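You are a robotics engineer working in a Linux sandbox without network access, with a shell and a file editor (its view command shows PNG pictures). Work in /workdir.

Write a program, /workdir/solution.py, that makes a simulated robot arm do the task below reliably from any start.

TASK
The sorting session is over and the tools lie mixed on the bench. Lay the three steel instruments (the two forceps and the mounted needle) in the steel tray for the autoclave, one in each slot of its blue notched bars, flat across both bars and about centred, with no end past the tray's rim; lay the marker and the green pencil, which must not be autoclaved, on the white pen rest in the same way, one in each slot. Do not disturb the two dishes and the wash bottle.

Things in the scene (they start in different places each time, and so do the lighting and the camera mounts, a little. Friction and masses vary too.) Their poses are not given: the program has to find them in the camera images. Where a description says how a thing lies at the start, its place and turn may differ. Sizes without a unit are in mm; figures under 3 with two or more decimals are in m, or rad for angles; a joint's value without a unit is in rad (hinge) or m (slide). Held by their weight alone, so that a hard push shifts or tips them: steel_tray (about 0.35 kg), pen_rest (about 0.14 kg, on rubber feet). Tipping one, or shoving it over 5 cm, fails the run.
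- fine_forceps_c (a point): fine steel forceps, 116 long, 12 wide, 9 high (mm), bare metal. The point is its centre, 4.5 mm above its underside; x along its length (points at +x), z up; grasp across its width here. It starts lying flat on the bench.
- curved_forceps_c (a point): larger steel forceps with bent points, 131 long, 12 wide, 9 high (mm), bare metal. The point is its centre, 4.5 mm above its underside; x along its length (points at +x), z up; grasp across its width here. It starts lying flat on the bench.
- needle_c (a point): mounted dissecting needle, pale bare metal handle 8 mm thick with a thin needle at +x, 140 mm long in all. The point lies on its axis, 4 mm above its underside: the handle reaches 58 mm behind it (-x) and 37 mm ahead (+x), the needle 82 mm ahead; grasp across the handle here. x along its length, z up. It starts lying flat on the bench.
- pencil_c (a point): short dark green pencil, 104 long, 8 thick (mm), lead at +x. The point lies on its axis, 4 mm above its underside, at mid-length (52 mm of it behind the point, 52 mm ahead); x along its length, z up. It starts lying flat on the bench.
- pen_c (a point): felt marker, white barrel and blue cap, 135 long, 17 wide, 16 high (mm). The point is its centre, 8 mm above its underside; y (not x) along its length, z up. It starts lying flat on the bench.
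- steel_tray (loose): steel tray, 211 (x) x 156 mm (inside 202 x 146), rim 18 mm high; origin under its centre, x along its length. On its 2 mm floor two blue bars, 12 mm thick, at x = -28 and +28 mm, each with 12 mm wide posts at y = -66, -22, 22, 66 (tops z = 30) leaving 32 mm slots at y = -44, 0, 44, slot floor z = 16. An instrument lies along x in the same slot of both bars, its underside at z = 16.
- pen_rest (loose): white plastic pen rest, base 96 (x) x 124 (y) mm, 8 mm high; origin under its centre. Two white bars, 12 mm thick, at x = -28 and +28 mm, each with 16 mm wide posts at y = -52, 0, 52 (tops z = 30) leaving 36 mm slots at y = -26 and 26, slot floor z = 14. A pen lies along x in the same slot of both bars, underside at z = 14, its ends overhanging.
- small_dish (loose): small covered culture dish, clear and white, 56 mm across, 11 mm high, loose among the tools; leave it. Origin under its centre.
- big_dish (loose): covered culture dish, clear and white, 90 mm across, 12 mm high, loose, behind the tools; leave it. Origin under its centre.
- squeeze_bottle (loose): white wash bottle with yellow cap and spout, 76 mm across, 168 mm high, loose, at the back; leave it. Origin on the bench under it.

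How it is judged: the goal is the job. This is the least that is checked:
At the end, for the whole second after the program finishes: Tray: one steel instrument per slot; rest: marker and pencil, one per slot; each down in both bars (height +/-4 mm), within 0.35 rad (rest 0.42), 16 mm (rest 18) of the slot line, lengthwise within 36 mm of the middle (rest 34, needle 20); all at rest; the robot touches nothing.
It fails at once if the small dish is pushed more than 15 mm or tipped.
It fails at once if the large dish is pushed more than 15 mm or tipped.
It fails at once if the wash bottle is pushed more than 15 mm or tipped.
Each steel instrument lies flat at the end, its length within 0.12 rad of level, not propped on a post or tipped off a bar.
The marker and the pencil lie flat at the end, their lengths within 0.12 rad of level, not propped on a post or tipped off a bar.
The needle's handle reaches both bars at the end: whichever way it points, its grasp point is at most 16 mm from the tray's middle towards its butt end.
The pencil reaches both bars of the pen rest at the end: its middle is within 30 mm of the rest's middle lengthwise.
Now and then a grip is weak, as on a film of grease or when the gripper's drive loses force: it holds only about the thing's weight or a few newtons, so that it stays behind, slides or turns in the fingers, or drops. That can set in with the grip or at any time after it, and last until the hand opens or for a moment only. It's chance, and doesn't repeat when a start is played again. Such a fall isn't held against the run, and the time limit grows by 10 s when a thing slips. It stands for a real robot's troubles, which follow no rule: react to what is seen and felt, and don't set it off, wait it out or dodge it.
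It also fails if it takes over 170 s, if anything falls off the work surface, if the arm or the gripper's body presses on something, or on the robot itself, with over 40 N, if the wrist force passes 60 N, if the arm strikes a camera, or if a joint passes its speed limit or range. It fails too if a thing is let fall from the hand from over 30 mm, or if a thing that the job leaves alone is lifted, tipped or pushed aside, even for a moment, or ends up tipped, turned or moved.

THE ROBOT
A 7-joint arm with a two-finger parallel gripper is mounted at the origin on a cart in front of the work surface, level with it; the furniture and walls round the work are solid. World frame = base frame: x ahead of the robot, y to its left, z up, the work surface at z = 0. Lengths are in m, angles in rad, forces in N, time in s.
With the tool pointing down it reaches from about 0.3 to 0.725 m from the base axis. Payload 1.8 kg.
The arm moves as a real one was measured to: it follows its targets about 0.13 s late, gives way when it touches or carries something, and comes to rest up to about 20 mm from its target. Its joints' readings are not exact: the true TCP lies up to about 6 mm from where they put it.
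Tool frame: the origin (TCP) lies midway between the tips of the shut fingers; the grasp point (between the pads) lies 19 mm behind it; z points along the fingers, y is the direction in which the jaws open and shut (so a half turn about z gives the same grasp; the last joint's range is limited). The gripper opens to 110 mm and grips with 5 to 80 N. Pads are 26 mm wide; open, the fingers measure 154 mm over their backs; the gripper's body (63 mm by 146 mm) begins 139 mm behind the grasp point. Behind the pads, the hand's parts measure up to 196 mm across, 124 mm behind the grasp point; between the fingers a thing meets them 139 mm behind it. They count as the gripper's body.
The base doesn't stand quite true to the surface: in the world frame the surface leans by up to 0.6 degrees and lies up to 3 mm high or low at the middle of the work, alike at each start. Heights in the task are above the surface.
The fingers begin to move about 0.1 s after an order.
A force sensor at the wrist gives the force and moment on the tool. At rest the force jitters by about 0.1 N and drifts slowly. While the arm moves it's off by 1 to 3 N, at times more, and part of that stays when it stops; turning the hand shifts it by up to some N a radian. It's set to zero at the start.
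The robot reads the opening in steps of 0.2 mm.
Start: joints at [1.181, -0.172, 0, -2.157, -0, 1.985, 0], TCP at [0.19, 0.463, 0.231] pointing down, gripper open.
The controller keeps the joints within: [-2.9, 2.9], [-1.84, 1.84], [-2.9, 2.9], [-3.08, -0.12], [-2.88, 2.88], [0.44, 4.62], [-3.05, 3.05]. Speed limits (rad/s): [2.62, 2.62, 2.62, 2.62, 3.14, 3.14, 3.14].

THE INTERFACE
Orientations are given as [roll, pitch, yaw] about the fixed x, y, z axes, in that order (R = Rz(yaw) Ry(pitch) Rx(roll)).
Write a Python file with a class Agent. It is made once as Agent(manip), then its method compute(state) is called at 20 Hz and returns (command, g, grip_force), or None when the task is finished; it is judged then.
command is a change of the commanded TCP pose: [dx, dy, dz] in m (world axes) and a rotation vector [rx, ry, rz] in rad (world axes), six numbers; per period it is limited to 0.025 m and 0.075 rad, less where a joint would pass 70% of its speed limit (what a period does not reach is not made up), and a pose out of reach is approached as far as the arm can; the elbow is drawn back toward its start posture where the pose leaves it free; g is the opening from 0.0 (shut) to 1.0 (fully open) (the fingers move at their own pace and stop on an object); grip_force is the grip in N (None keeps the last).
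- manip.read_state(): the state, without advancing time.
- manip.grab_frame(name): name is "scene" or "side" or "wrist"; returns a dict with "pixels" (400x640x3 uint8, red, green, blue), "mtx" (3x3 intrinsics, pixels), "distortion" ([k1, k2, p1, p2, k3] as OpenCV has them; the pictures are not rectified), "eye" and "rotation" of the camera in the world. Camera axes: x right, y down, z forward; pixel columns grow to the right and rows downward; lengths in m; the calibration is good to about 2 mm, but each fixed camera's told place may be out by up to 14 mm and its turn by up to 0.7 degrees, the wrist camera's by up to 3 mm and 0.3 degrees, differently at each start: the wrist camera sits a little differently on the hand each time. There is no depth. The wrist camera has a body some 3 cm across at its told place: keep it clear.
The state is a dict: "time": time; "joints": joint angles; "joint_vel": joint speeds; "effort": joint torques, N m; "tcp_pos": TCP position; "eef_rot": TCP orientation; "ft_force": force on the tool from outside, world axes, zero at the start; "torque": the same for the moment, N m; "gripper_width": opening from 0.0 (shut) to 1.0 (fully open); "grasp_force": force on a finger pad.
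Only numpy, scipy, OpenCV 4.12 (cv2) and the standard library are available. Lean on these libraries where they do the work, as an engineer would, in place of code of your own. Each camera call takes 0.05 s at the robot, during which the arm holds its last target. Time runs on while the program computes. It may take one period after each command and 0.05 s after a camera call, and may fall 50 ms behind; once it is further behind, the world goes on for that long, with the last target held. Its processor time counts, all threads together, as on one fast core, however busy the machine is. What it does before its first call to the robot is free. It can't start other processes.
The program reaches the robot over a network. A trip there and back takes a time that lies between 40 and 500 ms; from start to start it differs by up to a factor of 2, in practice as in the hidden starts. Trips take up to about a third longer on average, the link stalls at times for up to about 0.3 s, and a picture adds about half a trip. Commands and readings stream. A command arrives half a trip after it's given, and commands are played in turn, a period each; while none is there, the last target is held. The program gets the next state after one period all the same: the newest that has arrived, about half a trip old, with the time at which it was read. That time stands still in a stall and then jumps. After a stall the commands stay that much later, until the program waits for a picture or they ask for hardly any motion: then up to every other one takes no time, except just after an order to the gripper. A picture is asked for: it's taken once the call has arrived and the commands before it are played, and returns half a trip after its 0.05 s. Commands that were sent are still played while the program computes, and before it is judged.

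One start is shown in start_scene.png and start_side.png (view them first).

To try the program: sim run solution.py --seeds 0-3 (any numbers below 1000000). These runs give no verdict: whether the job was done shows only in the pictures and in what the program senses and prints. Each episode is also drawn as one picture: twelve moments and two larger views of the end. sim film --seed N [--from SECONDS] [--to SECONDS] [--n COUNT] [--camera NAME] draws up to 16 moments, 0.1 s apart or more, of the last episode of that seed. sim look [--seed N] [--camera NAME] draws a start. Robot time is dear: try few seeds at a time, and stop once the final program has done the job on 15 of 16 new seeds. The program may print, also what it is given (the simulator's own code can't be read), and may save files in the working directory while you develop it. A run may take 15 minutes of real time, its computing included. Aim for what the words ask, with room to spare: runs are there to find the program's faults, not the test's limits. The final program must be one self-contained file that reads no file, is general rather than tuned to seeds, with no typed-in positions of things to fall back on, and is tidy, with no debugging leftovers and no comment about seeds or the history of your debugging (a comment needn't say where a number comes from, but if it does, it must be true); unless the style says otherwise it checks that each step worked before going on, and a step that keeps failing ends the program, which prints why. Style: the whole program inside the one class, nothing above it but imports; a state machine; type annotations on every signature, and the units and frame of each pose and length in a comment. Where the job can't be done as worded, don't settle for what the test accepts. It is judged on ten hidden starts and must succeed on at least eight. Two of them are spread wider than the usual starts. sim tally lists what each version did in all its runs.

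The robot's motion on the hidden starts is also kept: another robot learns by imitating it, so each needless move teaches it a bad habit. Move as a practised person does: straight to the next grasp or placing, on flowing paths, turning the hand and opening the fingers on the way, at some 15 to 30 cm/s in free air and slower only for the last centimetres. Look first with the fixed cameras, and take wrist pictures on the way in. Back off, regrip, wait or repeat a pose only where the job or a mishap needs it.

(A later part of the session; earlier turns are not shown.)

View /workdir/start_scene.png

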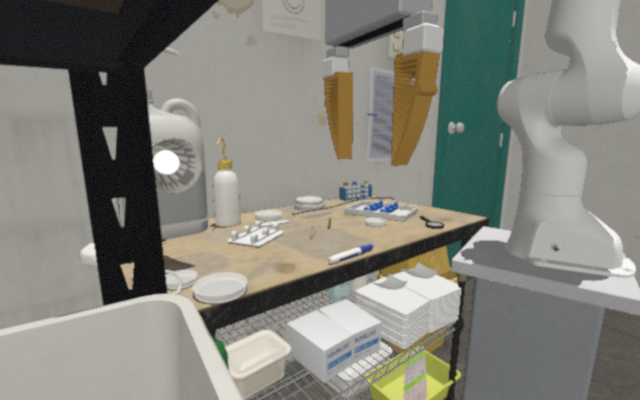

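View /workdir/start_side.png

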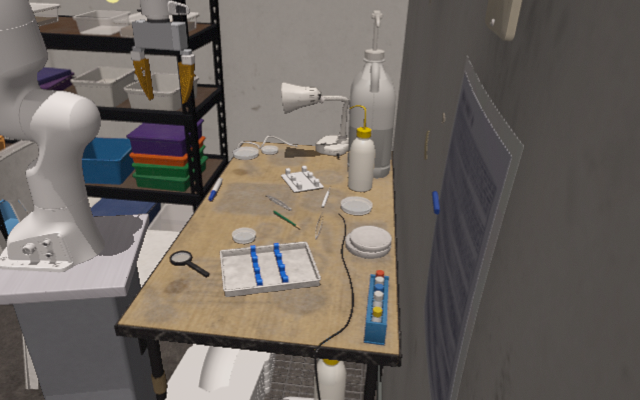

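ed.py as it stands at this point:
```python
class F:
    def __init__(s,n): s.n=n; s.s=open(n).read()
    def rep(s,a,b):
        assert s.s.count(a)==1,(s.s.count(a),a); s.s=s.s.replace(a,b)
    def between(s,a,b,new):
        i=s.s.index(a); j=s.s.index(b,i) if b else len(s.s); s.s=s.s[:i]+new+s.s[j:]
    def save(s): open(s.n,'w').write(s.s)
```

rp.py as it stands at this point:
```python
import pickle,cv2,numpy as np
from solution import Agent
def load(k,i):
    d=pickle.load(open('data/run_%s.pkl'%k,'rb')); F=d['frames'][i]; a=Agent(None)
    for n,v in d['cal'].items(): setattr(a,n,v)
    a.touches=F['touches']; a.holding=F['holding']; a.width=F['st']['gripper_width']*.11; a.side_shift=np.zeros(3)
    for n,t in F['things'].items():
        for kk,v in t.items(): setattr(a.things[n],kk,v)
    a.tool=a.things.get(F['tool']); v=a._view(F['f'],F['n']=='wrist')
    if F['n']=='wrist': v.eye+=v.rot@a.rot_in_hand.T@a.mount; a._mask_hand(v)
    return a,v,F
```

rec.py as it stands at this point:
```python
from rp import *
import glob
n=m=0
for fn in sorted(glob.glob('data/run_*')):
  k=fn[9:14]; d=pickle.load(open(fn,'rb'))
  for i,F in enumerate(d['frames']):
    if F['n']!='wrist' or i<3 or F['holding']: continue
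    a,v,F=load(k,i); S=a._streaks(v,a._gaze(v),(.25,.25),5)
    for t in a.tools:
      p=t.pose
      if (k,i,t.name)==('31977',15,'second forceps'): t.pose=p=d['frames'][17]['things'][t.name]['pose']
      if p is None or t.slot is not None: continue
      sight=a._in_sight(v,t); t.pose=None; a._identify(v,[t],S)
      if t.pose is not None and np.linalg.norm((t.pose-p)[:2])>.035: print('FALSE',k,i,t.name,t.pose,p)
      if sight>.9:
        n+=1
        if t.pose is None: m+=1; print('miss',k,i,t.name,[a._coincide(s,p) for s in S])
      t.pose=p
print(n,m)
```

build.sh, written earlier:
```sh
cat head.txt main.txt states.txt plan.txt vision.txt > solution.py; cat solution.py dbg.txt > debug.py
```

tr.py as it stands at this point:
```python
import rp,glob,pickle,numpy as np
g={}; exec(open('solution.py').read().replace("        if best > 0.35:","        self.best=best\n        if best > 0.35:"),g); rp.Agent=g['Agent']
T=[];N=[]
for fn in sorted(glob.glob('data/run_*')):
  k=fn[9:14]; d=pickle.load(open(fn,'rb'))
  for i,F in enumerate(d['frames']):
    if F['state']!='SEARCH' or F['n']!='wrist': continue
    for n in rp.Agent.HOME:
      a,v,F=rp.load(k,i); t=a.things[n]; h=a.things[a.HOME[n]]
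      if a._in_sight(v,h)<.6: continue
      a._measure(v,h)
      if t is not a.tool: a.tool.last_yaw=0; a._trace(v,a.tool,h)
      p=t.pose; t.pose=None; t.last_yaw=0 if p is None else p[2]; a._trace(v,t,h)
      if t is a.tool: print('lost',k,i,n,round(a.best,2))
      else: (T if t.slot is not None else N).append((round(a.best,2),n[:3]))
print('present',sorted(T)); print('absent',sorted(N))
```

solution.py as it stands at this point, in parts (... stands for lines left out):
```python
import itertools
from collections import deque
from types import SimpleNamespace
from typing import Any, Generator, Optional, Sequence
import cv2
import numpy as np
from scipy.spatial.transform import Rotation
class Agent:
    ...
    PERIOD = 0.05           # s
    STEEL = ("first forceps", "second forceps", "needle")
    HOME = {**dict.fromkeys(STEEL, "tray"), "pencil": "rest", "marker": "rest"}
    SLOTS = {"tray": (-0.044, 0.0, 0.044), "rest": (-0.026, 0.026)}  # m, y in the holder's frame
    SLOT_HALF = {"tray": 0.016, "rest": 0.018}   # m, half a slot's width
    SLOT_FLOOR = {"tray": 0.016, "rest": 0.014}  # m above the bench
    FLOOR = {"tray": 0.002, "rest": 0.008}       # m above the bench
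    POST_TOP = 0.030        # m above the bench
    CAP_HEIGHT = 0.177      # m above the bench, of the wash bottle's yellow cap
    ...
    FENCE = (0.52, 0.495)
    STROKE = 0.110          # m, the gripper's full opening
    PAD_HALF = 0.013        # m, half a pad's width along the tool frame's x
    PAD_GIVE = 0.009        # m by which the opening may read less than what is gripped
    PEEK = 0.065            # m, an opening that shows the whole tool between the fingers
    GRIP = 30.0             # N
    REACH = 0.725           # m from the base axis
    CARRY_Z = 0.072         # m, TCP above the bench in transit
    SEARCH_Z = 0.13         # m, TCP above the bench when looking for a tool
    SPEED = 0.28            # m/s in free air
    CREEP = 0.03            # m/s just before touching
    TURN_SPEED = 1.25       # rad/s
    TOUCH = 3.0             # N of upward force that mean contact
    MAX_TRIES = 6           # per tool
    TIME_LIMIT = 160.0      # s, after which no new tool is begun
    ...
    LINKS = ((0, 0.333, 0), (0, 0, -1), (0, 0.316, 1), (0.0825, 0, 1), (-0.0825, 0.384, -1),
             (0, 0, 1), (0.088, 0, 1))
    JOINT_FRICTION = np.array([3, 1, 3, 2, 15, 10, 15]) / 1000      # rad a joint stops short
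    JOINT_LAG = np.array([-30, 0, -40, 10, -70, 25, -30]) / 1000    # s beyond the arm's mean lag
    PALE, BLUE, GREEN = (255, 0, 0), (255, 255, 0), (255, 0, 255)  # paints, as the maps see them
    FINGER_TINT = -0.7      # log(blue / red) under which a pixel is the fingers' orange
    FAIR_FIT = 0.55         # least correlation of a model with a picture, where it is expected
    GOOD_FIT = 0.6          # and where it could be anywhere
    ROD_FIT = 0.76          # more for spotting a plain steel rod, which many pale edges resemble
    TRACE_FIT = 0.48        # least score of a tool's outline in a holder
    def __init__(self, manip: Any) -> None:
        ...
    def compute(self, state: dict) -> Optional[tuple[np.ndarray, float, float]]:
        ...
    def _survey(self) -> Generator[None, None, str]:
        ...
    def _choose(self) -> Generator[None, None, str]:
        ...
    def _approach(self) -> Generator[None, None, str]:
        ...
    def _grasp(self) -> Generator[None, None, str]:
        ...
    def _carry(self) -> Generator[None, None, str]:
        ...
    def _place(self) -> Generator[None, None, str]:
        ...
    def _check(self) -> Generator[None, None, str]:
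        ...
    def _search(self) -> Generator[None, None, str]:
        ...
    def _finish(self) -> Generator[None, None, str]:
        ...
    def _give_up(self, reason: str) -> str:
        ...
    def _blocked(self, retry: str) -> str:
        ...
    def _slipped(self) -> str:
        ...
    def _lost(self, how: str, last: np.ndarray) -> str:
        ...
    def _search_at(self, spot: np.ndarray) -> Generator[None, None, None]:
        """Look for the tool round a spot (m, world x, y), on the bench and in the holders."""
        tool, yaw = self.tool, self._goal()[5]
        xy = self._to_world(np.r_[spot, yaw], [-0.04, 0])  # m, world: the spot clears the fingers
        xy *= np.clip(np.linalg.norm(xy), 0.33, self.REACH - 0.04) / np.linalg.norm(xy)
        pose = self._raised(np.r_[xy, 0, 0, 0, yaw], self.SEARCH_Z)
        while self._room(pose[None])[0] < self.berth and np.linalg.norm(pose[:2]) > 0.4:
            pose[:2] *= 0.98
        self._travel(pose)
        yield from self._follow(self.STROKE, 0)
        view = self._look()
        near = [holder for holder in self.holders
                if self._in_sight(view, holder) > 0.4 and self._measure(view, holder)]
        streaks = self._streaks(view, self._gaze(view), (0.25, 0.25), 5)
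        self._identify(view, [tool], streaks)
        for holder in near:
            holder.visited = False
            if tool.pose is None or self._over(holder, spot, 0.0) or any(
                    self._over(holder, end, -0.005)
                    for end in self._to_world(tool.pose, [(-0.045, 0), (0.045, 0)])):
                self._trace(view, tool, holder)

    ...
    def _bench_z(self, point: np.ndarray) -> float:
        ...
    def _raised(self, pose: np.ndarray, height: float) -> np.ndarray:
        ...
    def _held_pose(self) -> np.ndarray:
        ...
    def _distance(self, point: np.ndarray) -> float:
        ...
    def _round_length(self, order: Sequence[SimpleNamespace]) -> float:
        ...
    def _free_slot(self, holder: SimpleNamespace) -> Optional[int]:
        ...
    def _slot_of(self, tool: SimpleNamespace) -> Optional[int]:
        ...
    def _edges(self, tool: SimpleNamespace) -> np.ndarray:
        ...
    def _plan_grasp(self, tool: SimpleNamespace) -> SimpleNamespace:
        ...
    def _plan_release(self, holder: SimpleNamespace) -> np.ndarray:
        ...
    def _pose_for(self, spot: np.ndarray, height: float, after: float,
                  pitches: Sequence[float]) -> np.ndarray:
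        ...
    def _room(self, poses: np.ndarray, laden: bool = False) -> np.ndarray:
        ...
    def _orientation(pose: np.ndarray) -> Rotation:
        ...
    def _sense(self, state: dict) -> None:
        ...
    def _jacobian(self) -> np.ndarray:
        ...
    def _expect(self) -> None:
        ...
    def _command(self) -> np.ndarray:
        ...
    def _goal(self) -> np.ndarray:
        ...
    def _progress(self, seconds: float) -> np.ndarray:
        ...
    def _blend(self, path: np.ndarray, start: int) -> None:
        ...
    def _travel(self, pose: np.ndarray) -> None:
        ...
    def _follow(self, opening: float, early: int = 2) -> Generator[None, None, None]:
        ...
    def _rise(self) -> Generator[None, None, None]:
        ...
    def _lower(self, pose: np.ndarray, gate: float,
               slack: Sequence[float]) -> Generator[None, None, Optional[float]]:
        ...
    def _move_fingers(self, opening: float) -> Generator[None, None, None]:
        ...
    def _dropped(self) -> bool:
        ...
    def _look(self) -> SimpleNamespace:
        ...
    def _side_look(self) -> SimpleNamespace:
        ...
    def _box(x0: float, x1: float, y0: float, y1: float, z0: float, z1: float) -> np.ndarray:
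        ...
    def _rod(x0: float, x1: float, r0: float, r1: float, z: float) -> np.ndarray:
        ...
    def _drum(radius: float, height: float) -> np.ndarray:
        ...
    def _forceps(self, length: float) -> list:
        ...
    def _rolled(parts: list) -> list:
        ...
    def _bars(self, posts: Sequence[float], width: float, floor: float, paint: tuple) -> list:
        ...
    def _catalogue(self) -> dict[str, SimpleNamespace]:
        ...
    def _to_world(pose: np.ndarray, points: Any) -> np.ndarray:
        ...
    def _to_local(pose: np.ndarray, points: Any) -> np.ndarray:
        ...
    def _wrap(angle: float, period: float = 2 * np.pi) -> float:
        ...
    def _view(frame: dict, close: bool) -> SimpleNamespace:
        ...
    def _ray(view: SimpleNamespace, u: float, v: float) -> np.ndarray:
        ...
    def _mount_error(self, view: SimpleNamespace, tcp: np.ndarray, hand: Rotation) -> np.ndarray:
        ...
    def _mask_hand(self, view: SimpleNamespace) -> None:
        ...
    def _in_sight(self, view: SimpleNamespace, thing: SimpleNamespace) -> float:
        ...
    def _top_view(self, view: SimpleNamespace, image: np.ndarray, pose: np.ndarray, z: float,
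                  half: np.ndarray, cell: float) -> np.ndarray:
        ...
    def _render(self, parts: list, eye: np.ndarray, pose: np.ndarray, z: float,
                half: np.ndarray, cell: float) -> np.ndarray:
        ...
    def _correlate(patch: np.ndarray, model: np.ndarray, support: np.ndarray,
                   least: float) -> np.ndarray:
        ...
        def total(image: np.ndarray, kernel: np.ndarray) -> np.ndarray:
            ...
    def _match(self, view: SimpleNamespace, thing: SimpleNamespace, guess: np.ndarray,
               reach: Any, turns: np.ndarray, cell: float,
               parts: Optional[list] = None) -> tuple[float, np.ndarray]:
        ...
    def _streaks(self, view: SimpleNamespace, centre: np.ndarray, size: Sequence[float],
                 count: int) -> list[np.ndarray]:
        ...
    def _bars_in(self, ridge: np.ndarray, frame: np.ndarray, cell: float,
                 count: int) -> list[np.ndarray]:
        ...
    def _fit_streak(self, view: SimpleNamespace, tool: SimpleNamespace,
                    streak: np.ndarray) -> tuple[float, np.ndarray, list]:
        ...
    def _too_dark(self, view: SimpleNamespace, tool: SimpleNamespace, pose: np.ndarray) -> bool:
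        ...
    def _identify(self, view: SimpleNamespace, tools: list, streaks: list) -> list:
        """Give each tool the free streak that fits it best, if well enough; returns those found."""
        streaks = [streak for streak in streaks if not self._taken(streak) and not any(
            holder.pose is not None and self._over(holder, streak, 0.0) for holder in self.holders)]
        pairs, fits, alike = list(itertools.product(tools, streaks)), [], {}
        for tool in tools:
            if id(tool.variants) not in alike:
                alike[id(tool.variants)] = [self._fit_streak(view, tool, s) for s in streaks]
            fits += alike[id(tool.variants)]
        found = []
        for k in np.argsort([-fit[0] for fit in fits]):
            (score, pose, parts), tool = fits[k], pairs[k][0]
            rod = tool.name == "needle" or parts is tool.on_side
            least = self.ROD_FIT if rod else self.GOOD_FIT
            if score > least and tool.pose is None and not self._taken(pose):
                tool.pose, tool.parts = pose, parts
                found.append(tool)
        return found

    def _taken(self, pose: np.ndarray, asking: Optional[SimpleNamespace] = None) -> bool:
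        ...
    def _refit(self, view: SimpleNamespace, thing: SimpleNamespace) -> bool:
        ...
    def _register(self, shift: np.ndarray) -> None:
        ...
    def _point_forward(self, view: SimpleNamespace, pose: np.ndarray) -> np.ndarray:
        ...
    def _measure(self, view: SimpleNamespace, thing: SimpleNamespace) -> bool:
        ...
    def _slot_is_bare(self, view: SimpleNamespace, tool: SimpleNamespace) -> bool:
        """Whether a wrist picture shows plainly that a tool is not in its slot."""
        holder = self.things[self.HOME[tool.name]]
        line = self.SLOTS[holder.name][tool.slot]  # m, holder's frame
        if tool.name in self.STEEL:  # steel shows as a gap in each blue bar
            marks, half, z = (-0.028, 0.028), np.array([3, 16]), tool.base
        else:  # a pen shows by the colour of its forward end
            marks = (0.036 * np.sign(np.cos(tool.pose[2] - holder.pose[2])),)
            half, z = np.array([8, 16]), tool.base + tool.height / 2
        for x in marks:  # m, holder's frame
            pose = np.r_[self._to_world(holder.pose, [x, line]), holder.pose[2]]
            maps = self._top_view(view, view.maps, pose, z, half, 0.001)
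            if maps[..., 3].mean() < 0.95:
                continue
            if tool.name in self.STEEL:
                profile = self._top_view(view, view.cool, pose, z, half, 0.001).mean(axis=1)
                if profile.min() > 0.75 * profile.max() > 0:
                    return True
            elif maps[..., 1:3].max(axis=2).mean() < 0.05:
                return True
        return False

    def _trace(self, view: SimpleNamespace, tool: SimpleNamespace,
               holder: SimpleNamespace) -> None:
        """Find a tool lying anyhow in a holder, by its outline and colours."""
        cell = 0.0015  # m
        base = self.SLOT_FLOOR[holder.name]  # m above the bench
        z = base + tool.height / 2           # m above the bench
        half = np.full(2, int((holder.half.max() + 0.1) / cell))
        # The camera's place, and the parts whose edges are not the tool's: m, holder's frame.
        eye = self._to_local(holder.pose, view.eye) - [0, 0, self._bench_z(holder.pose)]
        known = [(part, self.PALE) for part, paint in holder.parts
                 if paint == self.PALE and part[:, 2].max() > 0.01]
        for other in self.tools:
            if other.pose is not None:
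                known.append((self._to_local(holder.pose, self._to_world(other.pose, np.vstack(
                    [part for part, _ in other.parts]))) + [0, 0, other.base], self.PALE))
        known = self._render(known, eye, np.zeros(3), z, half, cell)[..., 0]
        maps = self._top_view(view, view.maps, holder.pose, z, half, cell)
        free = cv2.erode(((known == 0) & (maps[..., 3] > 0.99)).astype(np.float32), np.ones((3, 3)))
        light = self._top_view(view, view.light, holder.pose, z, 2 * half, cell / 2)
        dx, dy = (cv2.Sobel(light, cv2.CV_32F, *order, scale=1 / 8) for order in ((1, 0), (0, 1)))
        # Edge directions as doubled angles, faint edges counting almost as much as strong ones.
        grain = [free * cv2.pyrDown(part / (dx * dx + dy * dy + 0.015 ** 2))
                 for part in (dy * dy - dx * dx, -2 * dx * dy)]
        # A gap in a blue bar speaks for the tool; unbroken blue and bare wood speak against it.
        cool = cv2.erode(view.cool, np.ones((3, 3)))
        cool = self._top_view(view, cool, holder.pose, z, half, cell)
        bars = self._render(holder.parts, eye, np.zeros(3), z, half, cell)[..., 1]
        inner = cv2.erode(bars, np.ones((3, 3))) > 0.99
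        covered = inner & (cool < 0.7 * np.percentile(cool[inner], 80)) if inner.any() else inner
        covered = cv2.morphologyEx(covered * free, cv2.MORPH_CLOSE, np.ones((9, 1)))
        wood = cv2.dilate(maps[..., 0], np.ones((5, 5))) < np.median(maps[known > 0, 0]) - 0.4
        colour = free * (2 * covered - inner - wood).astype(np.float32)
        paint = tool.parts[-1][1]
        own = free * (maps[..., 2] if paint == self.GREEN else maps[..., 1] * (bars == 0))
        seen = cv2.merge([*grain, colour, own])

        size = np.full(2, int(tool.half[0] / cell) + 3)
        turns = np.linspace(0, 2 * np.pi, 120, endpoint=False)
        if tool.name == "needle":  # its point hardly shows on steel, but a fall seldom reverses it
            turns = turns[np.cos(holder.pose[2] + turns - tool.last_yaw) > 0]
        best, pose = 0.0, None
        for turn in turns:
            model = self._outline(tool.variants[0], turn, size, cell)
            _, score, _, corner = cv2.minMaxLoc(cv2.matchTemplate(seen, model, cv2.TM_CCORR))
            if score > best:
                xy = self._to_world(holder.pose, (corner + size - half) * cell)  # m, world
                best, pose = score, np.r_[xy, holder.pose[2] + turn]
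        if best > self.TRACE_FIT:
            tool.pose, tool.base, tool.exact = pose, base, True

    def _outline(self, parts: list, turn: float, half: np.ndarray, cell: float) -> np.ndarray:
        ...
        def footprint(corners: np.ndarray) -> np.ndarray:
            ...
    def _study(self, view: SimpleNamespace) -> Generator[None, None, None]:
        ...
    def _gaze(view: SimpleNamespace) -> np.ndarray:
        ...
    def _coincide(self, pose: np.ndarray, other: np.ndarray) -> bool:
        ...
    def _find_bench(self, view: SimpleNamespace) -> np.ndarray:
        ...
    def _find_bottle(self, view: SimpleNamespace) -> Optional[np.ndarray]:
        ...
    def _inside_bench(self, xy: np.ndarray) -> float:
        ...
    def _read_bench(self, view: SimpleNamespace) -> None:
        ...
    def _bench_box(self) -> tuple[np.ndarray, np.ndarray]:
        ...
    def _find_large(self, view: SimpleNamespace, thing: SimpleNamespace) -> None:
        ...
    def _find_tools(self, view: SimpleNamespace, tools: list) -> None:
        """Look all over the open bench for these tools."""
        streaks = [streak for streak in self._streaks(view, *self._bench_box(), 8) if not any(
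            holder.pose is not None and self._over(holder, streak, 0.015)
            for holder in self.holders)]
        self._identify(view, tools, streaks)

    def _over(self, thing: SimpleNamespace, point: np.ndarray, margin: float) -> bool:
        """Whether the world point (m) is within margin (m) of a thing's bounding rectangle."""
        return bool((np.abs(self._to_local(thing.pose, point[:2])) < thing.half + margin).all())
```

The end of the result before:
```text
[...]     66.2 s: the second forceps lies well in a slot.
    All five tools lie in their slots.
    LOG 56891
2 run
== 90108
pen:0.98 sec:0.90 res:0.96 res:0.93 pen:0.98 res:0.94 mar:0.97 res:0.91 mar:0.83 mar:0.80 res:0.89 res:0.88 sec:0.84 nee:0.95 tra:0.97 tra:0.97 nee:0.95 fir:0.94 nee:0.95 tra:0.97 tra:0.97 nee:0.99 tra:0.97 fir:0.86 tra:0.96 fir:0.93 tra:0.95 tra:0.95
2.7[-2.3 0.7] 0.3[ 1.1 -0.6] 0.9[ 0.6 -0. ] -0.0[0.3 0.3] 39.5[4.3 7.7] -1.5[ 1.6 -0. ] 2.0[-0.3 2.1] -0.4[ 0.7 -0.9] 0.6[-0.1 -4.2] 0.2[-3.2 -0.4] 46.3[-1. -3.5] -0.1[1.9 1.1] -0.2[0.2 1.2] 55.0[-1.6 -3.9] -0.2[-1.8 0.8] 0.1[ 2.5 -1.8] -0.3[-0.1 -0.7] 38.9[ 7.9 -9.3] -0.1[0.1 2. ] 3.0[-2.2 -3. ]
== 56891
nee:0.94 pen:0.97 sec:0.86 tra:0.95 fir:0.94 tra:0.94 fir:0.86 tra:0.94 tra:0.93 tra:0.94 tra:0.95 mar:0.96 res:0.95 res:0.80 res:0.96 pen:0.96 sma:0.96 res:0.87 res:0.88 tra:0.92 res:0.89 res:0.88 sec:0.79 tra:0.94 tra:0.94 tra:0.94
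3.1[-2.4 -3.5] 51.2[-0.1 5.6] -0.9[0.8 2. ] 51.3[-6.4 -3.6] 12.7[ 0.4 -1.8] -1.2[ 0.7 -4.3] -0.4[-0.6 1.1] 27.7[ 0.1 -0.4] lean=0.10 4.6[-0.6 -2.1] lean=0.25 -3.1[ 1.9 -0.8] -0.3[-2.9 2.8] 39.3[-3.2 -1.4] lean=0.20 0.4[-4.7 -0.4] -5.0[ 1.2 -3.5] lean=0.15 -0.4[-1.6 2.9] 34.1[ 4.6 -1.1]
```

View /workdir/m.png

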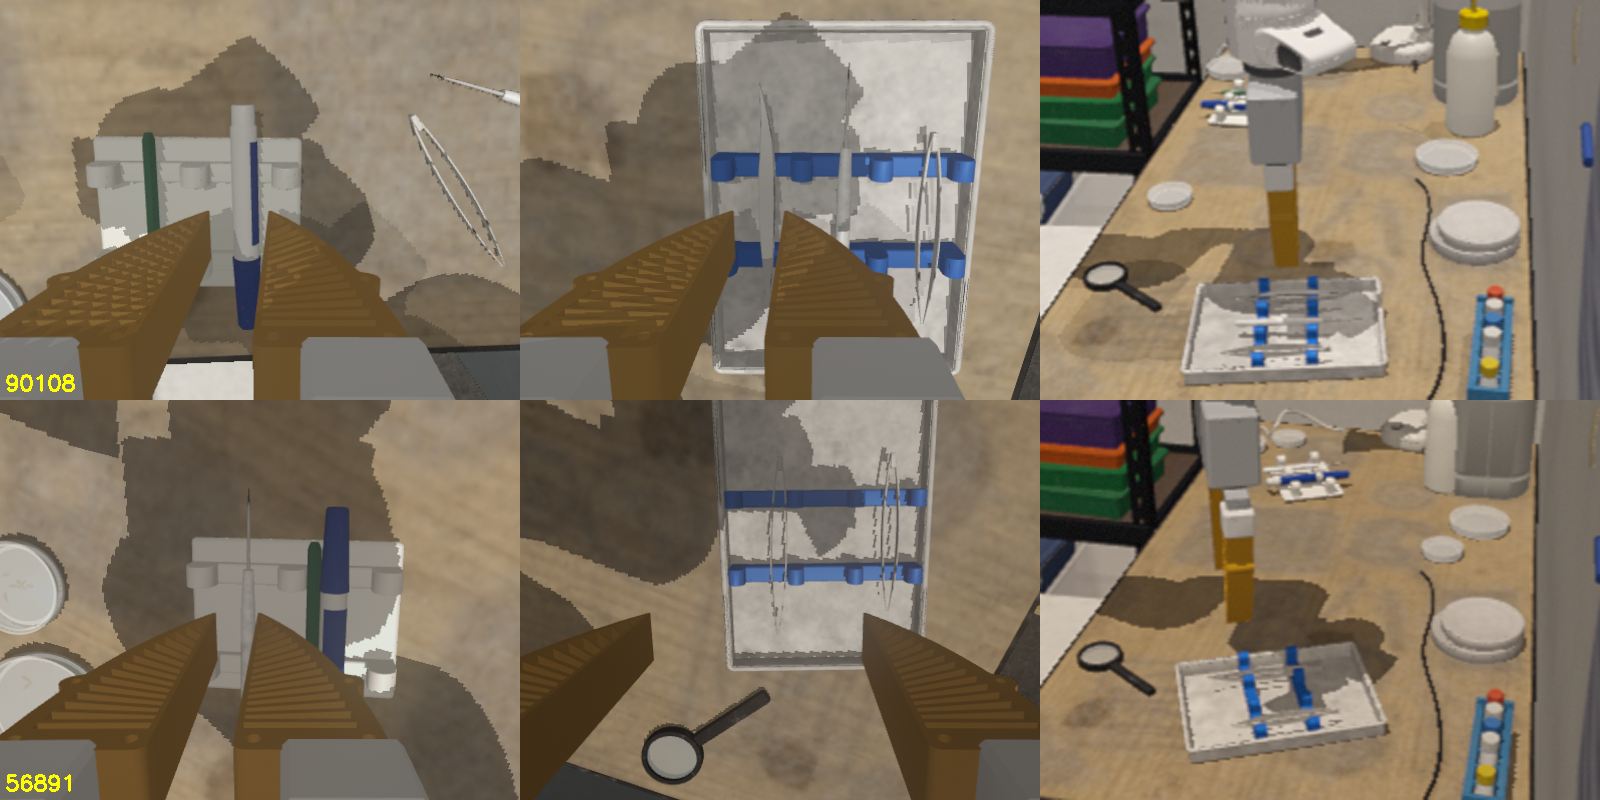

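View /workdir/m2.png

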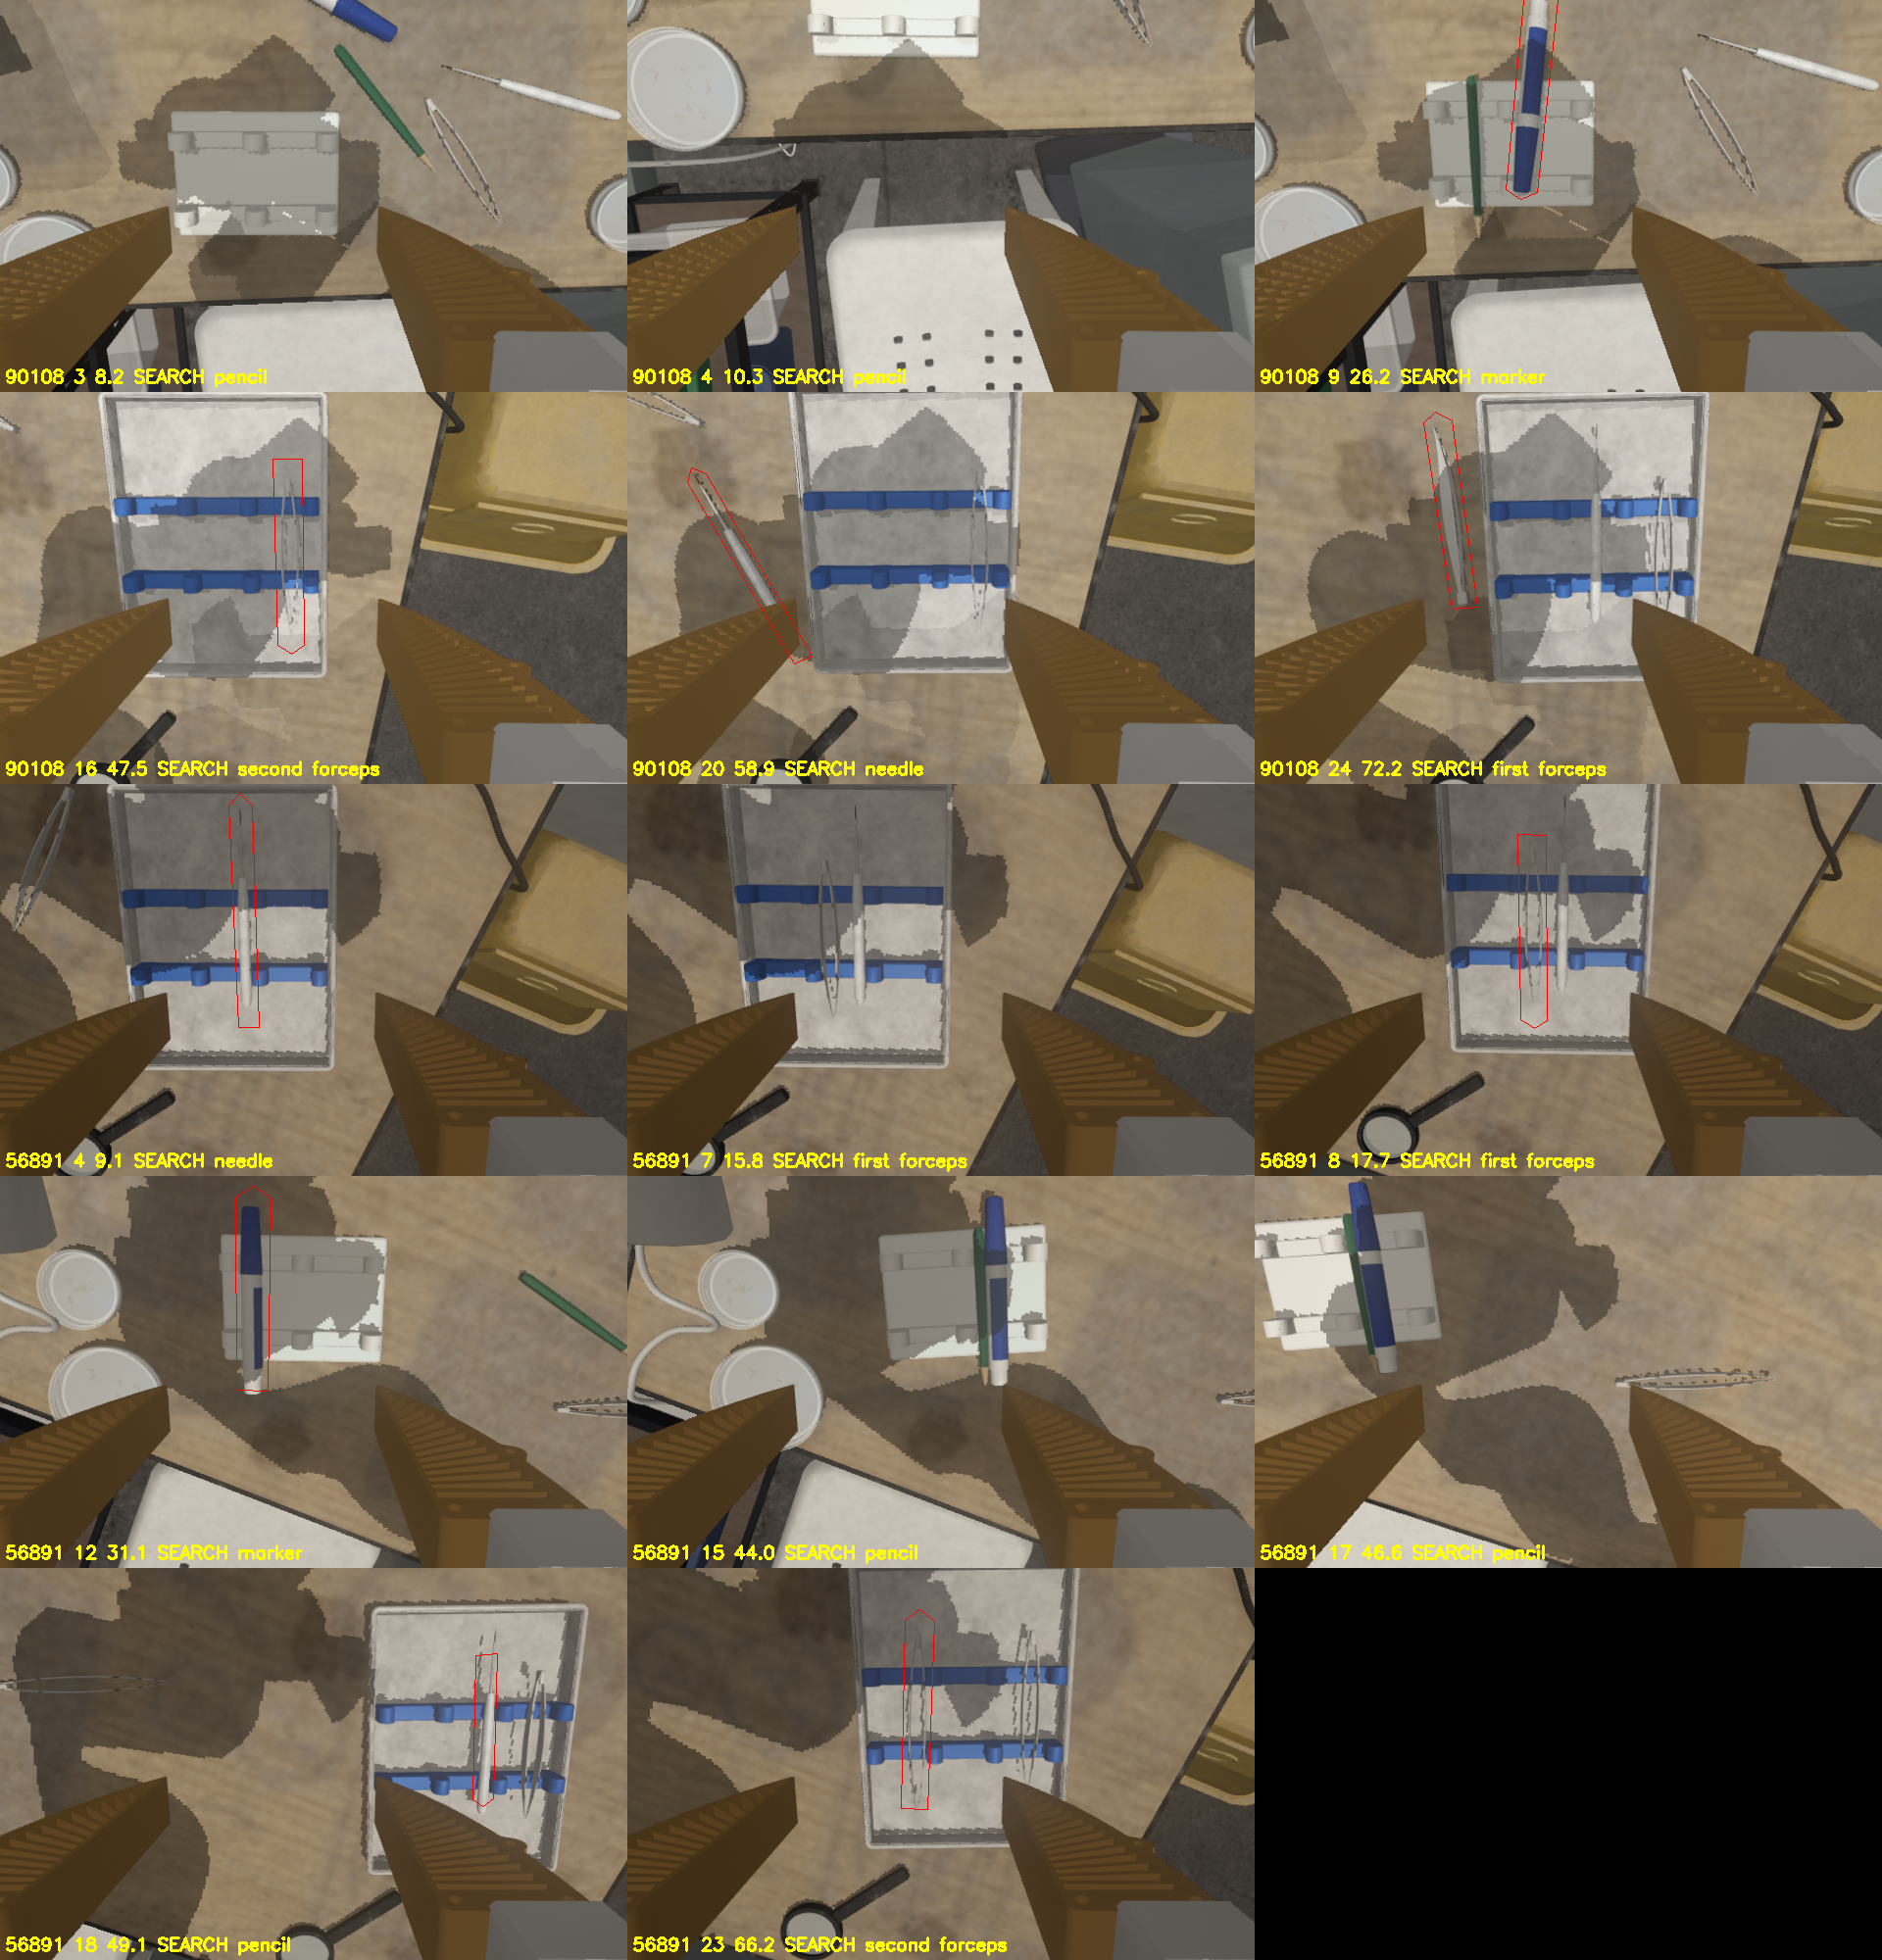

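```bash
cd /workdir; python3 - <<'E'
from ed import F
f=F('vision.txt')
f.rep("        own = free * (maps[..., 2] if paint == self.GREEN else maps[..., 1] * (bars == 0))","        own = maps[..., 2] if paint == self.GREEN else maps[..., 1] * (cv2.dilate(bars, None) == 0)")
f.rep('''            if score > best:
                xy = self._to_world(holder.pose, (corner''','''            window = own[corner[1]:corner[1] + len(model), corner[0]:corner[0] + len(model)]
            if score > best and (paint == self.PALE or (window * model[..., 3]).sum() > 0.15):
                xy = self._to_world(holder.pose, (corner''')
f.rep("        if best > self.TRACE_FIT:","        if best > self.TRACE_FIT and self._lies_on(holder, pose):")
f.rep("    def _over(",'''    def _lies_on(self, holder: SimpleNamespace, pose: np.ndarray) -> bool:
        """Whether a tool at the world pose lies at least partly on the holder."""
        points = self._to_world(pose, [(-0.045, 0), (0, 0), (0.045, 0)])  # m, world
        return any(self._over(holder, point, -0.005) for point in points)

    def _over(''')
f.rep("least = self.ROD_FIT if rod else self.GOOD_FIT","least = self.ROD_FIT if rod else self.GOOD_FIT + 0.1 * view.close")
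f.between("        if tool.name in self.STEEL:  # steel shows","    def _trace",'''        marks, z = (-0.028, 0.028), tool.base  # m: x in the holder's frame; above the bench
        if tool.name == "marker":
            marks = (0.04 * np.sign(np.cos(tool.pose[2] - holder.pose[2])),)
        for x in marks:
            pose = np.r_[self._to_world(holder.pose, [x, line]), holder.pose[2]]  # world pose
            maps, cool = (self._top_view(view, image, pose, z, np.array([6, 30]), 0.0005)
                          for image in (view.maps, view.cool))
            if maps[..., 3].mean() < 0.95:
                continue
            if tool.name in self.STEEL:  # steel shows as a gap in the blue bar
                self.RAT.append(round(float(np.median(cool.min(axis=0) / cool.max(axis=0))),2))
                if np.median(cool.min(axis=0) - 0.5 * cool.max(axis=0)) > 0:
                    return True
            elif maps[..., 2 if tool.name == "pencil" else 1].mean() < 0.04:
                return True
        return False

''')
f.save()
f=F('states.txt')
f.between("            if tool.pose is None or self._over","                self._trace",'''            if tool.pose is None or self._lies_on(holder, tool.pose) or self._over(holder, spot, 0):
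''')
f.rep("self._follow(self.STROKE, 0)","self._follow(self.PEEK + 0.015, 0)")
f.save()
E
sh build.sh; cat > ck.py <<'E'
from rp import *
import glob
T=[];N=[]
for fn in sorted(glob.glob('data/run_*')):
  k=fn[9:14]; d=pickle.load(open(fn,'rb'))
  for i,F in enumerate(d['frames']):
    if F['n']!='wrist' or F['state'] not in('CHECK','SEARCH','CARRY'): continue
    a,v,F=load(k,i); h=a.things[a.HOME[F['tool']]]
    if not a._measure(v,h): continue
    if F['state']=='CHECK':
      for t in a.tools:
        if a.HOME[t.name]==h.name:
          a.RAT=[]
          if a._slot_is_bare(v,t): print('BARE',k,i,t.name,a.RAT)
          T+=a.RAT
    elif F['state']=='CARRY' and h.name=='tray':
      for s in {0,1,2}-{a.things[n].slot for n in a.STEEL}:
        a.tool.slot=s; a.tool.base=.016; a.RAT=[]; a._slot_is_bare(v,a.tool); N+=a.RAT
print(sorted(T)); print(sorted(N))
E
python3 ck.py; sed -i 's/best > 0.35:/best > self.TRACE_FIT/g' tr.py; python3 tr.py | tr '\n' ';'; python3 rec.py
```

```text
BARE 56891 20 pencil []
BARE 56891 24 needle [0.63]
[-0.17, -0.17, -0.16, -0.13, -0.12, -0.12, -0.12, -0.12, -0.11, -0.11, -0.1, -0.1, -0.09, -0.09, -0.08, -0.08, -0.07, -0.07, -0.07, -0.06, -0.06, -0.06, -0.06, -0.06, -0.06, -0.06, -0.06, -0.05, -0.05, -0.05, -0.04, -0.04, -0.04, -0.04, -0.04, -0.03, -0.03, -0.03, -0.02, -0.01, -0.01, -0.01, 0.04, 0.04, 0.63]
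[-0.09, 0.63, 0.72, 0.72, 0.73, 0.74, 0.75, 0.76, 0.78, 0.78, 0.8, 0.81, 0.83, 0.83, 0.84, 0.85, 0.85, 0.85, 0.86, 0.87, 0.87, 0.88, 0.89, 0.89, 0.89, 0.9, 0.9, 0.91, 0.91, 0.91, 0.91, 0.92, 0.92, 0.93, 0.93, 0.93, 0.94, 0.94, 0.94, 0.94, 0.95, 0.95, 0.96]
lost 31576 4 needle 0.82;lost 31576 8 first forceps 0.46;lost 31576 12 pencil 0.92;lost 31576 15 marker 0.84;lost 31576 22 second forceps 0.6;lost 31977 4 marker 0.95;lost 31977 11 needle 0.51;lost 31977 18 second forceps 0.67;lost 31977 21 first forceps 0.3;lost 31977 26 pencil 0.85;lost 56891 4 needle 0.72;lost 56891 7 first forceps 0.71;lost 56891 8 first forceps 0.59;lost 56891 12 marker 0.9;lost 56891 15 pencil 0.33;lost 56891 17 pencil 0.27;lost 56891 23 second forceps 0.59;lost 86425 4 marker 0.86;lost 86425 7 pencil 0.82;lost 86425 11 second forceps 0.83;lost 86425 15 needle 0.7;lost 86425 18 first forceps 0.59;lost 90108 3 pencil 1.14;lost 90108 9 marker 1.14;lost 90108 16 second forceps 0.57;lost 90108 20 needle 0.54;lost 90108 24 first forceps 0.58;present [(0.45, 'fir'), (0.5, 'nee'), (0.6, 'sec'), (0.64, 'sec'), (0.67, 'fir'), (0.67, 'sec'), (0.7, 'nee'), (0.71, 'nee'), (0.72, 'nee'), (0.72, 'sec'), (0.74, 'fir'), (0.74, 'nee'), (0.76, 'nee'), (0.76, 'nee'), (0.76, 'nee'), (0.78, 'nee'), (0.79, 'sec'), (0.8, 'nee'), (0.82, 'pen'), (0.86, 'mar'), (0.88, 'mar'), (0.96, 'mar'), (0.96, 'pen'), (1.27, 'mar')];absent [(0.0, 'mar'), (0.0, 'pen'), (0.0, 'pen'), (0.06, 'pen'), (0.19, 'mar'), (0.29, 'fir'), (0.29, 'fir'), (0.29, 'sec'), (0.3, 'fir'), (0.33, 'fir'), (0.34, 'fir'), (0.35, 'fir'), (0.4, 'sec'), (0.42, 'fir'), (0.42, 'nee'), (0.42, 'nee'), (0.42, 'sec'), (0.46, 'sec'), (0.5, 'sec'), (0.51, 'fir'), (0.51, 'sec'), (0.57, 'sec')];miss 31977 5 marker [np.True_, np.False_, np.False_, np.False_, np.False_, np.False_, np.False_, np.False_, np.False_, np.False_]
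miss 79932 8 first forceps [np.False_, np.False_, np.False_, np.False_, np.False_]
miss 90108 25 first forceps [np.False_, np.True_, np.False_, np.False_, np.False_, np.False_, np.False_]
102 3
```

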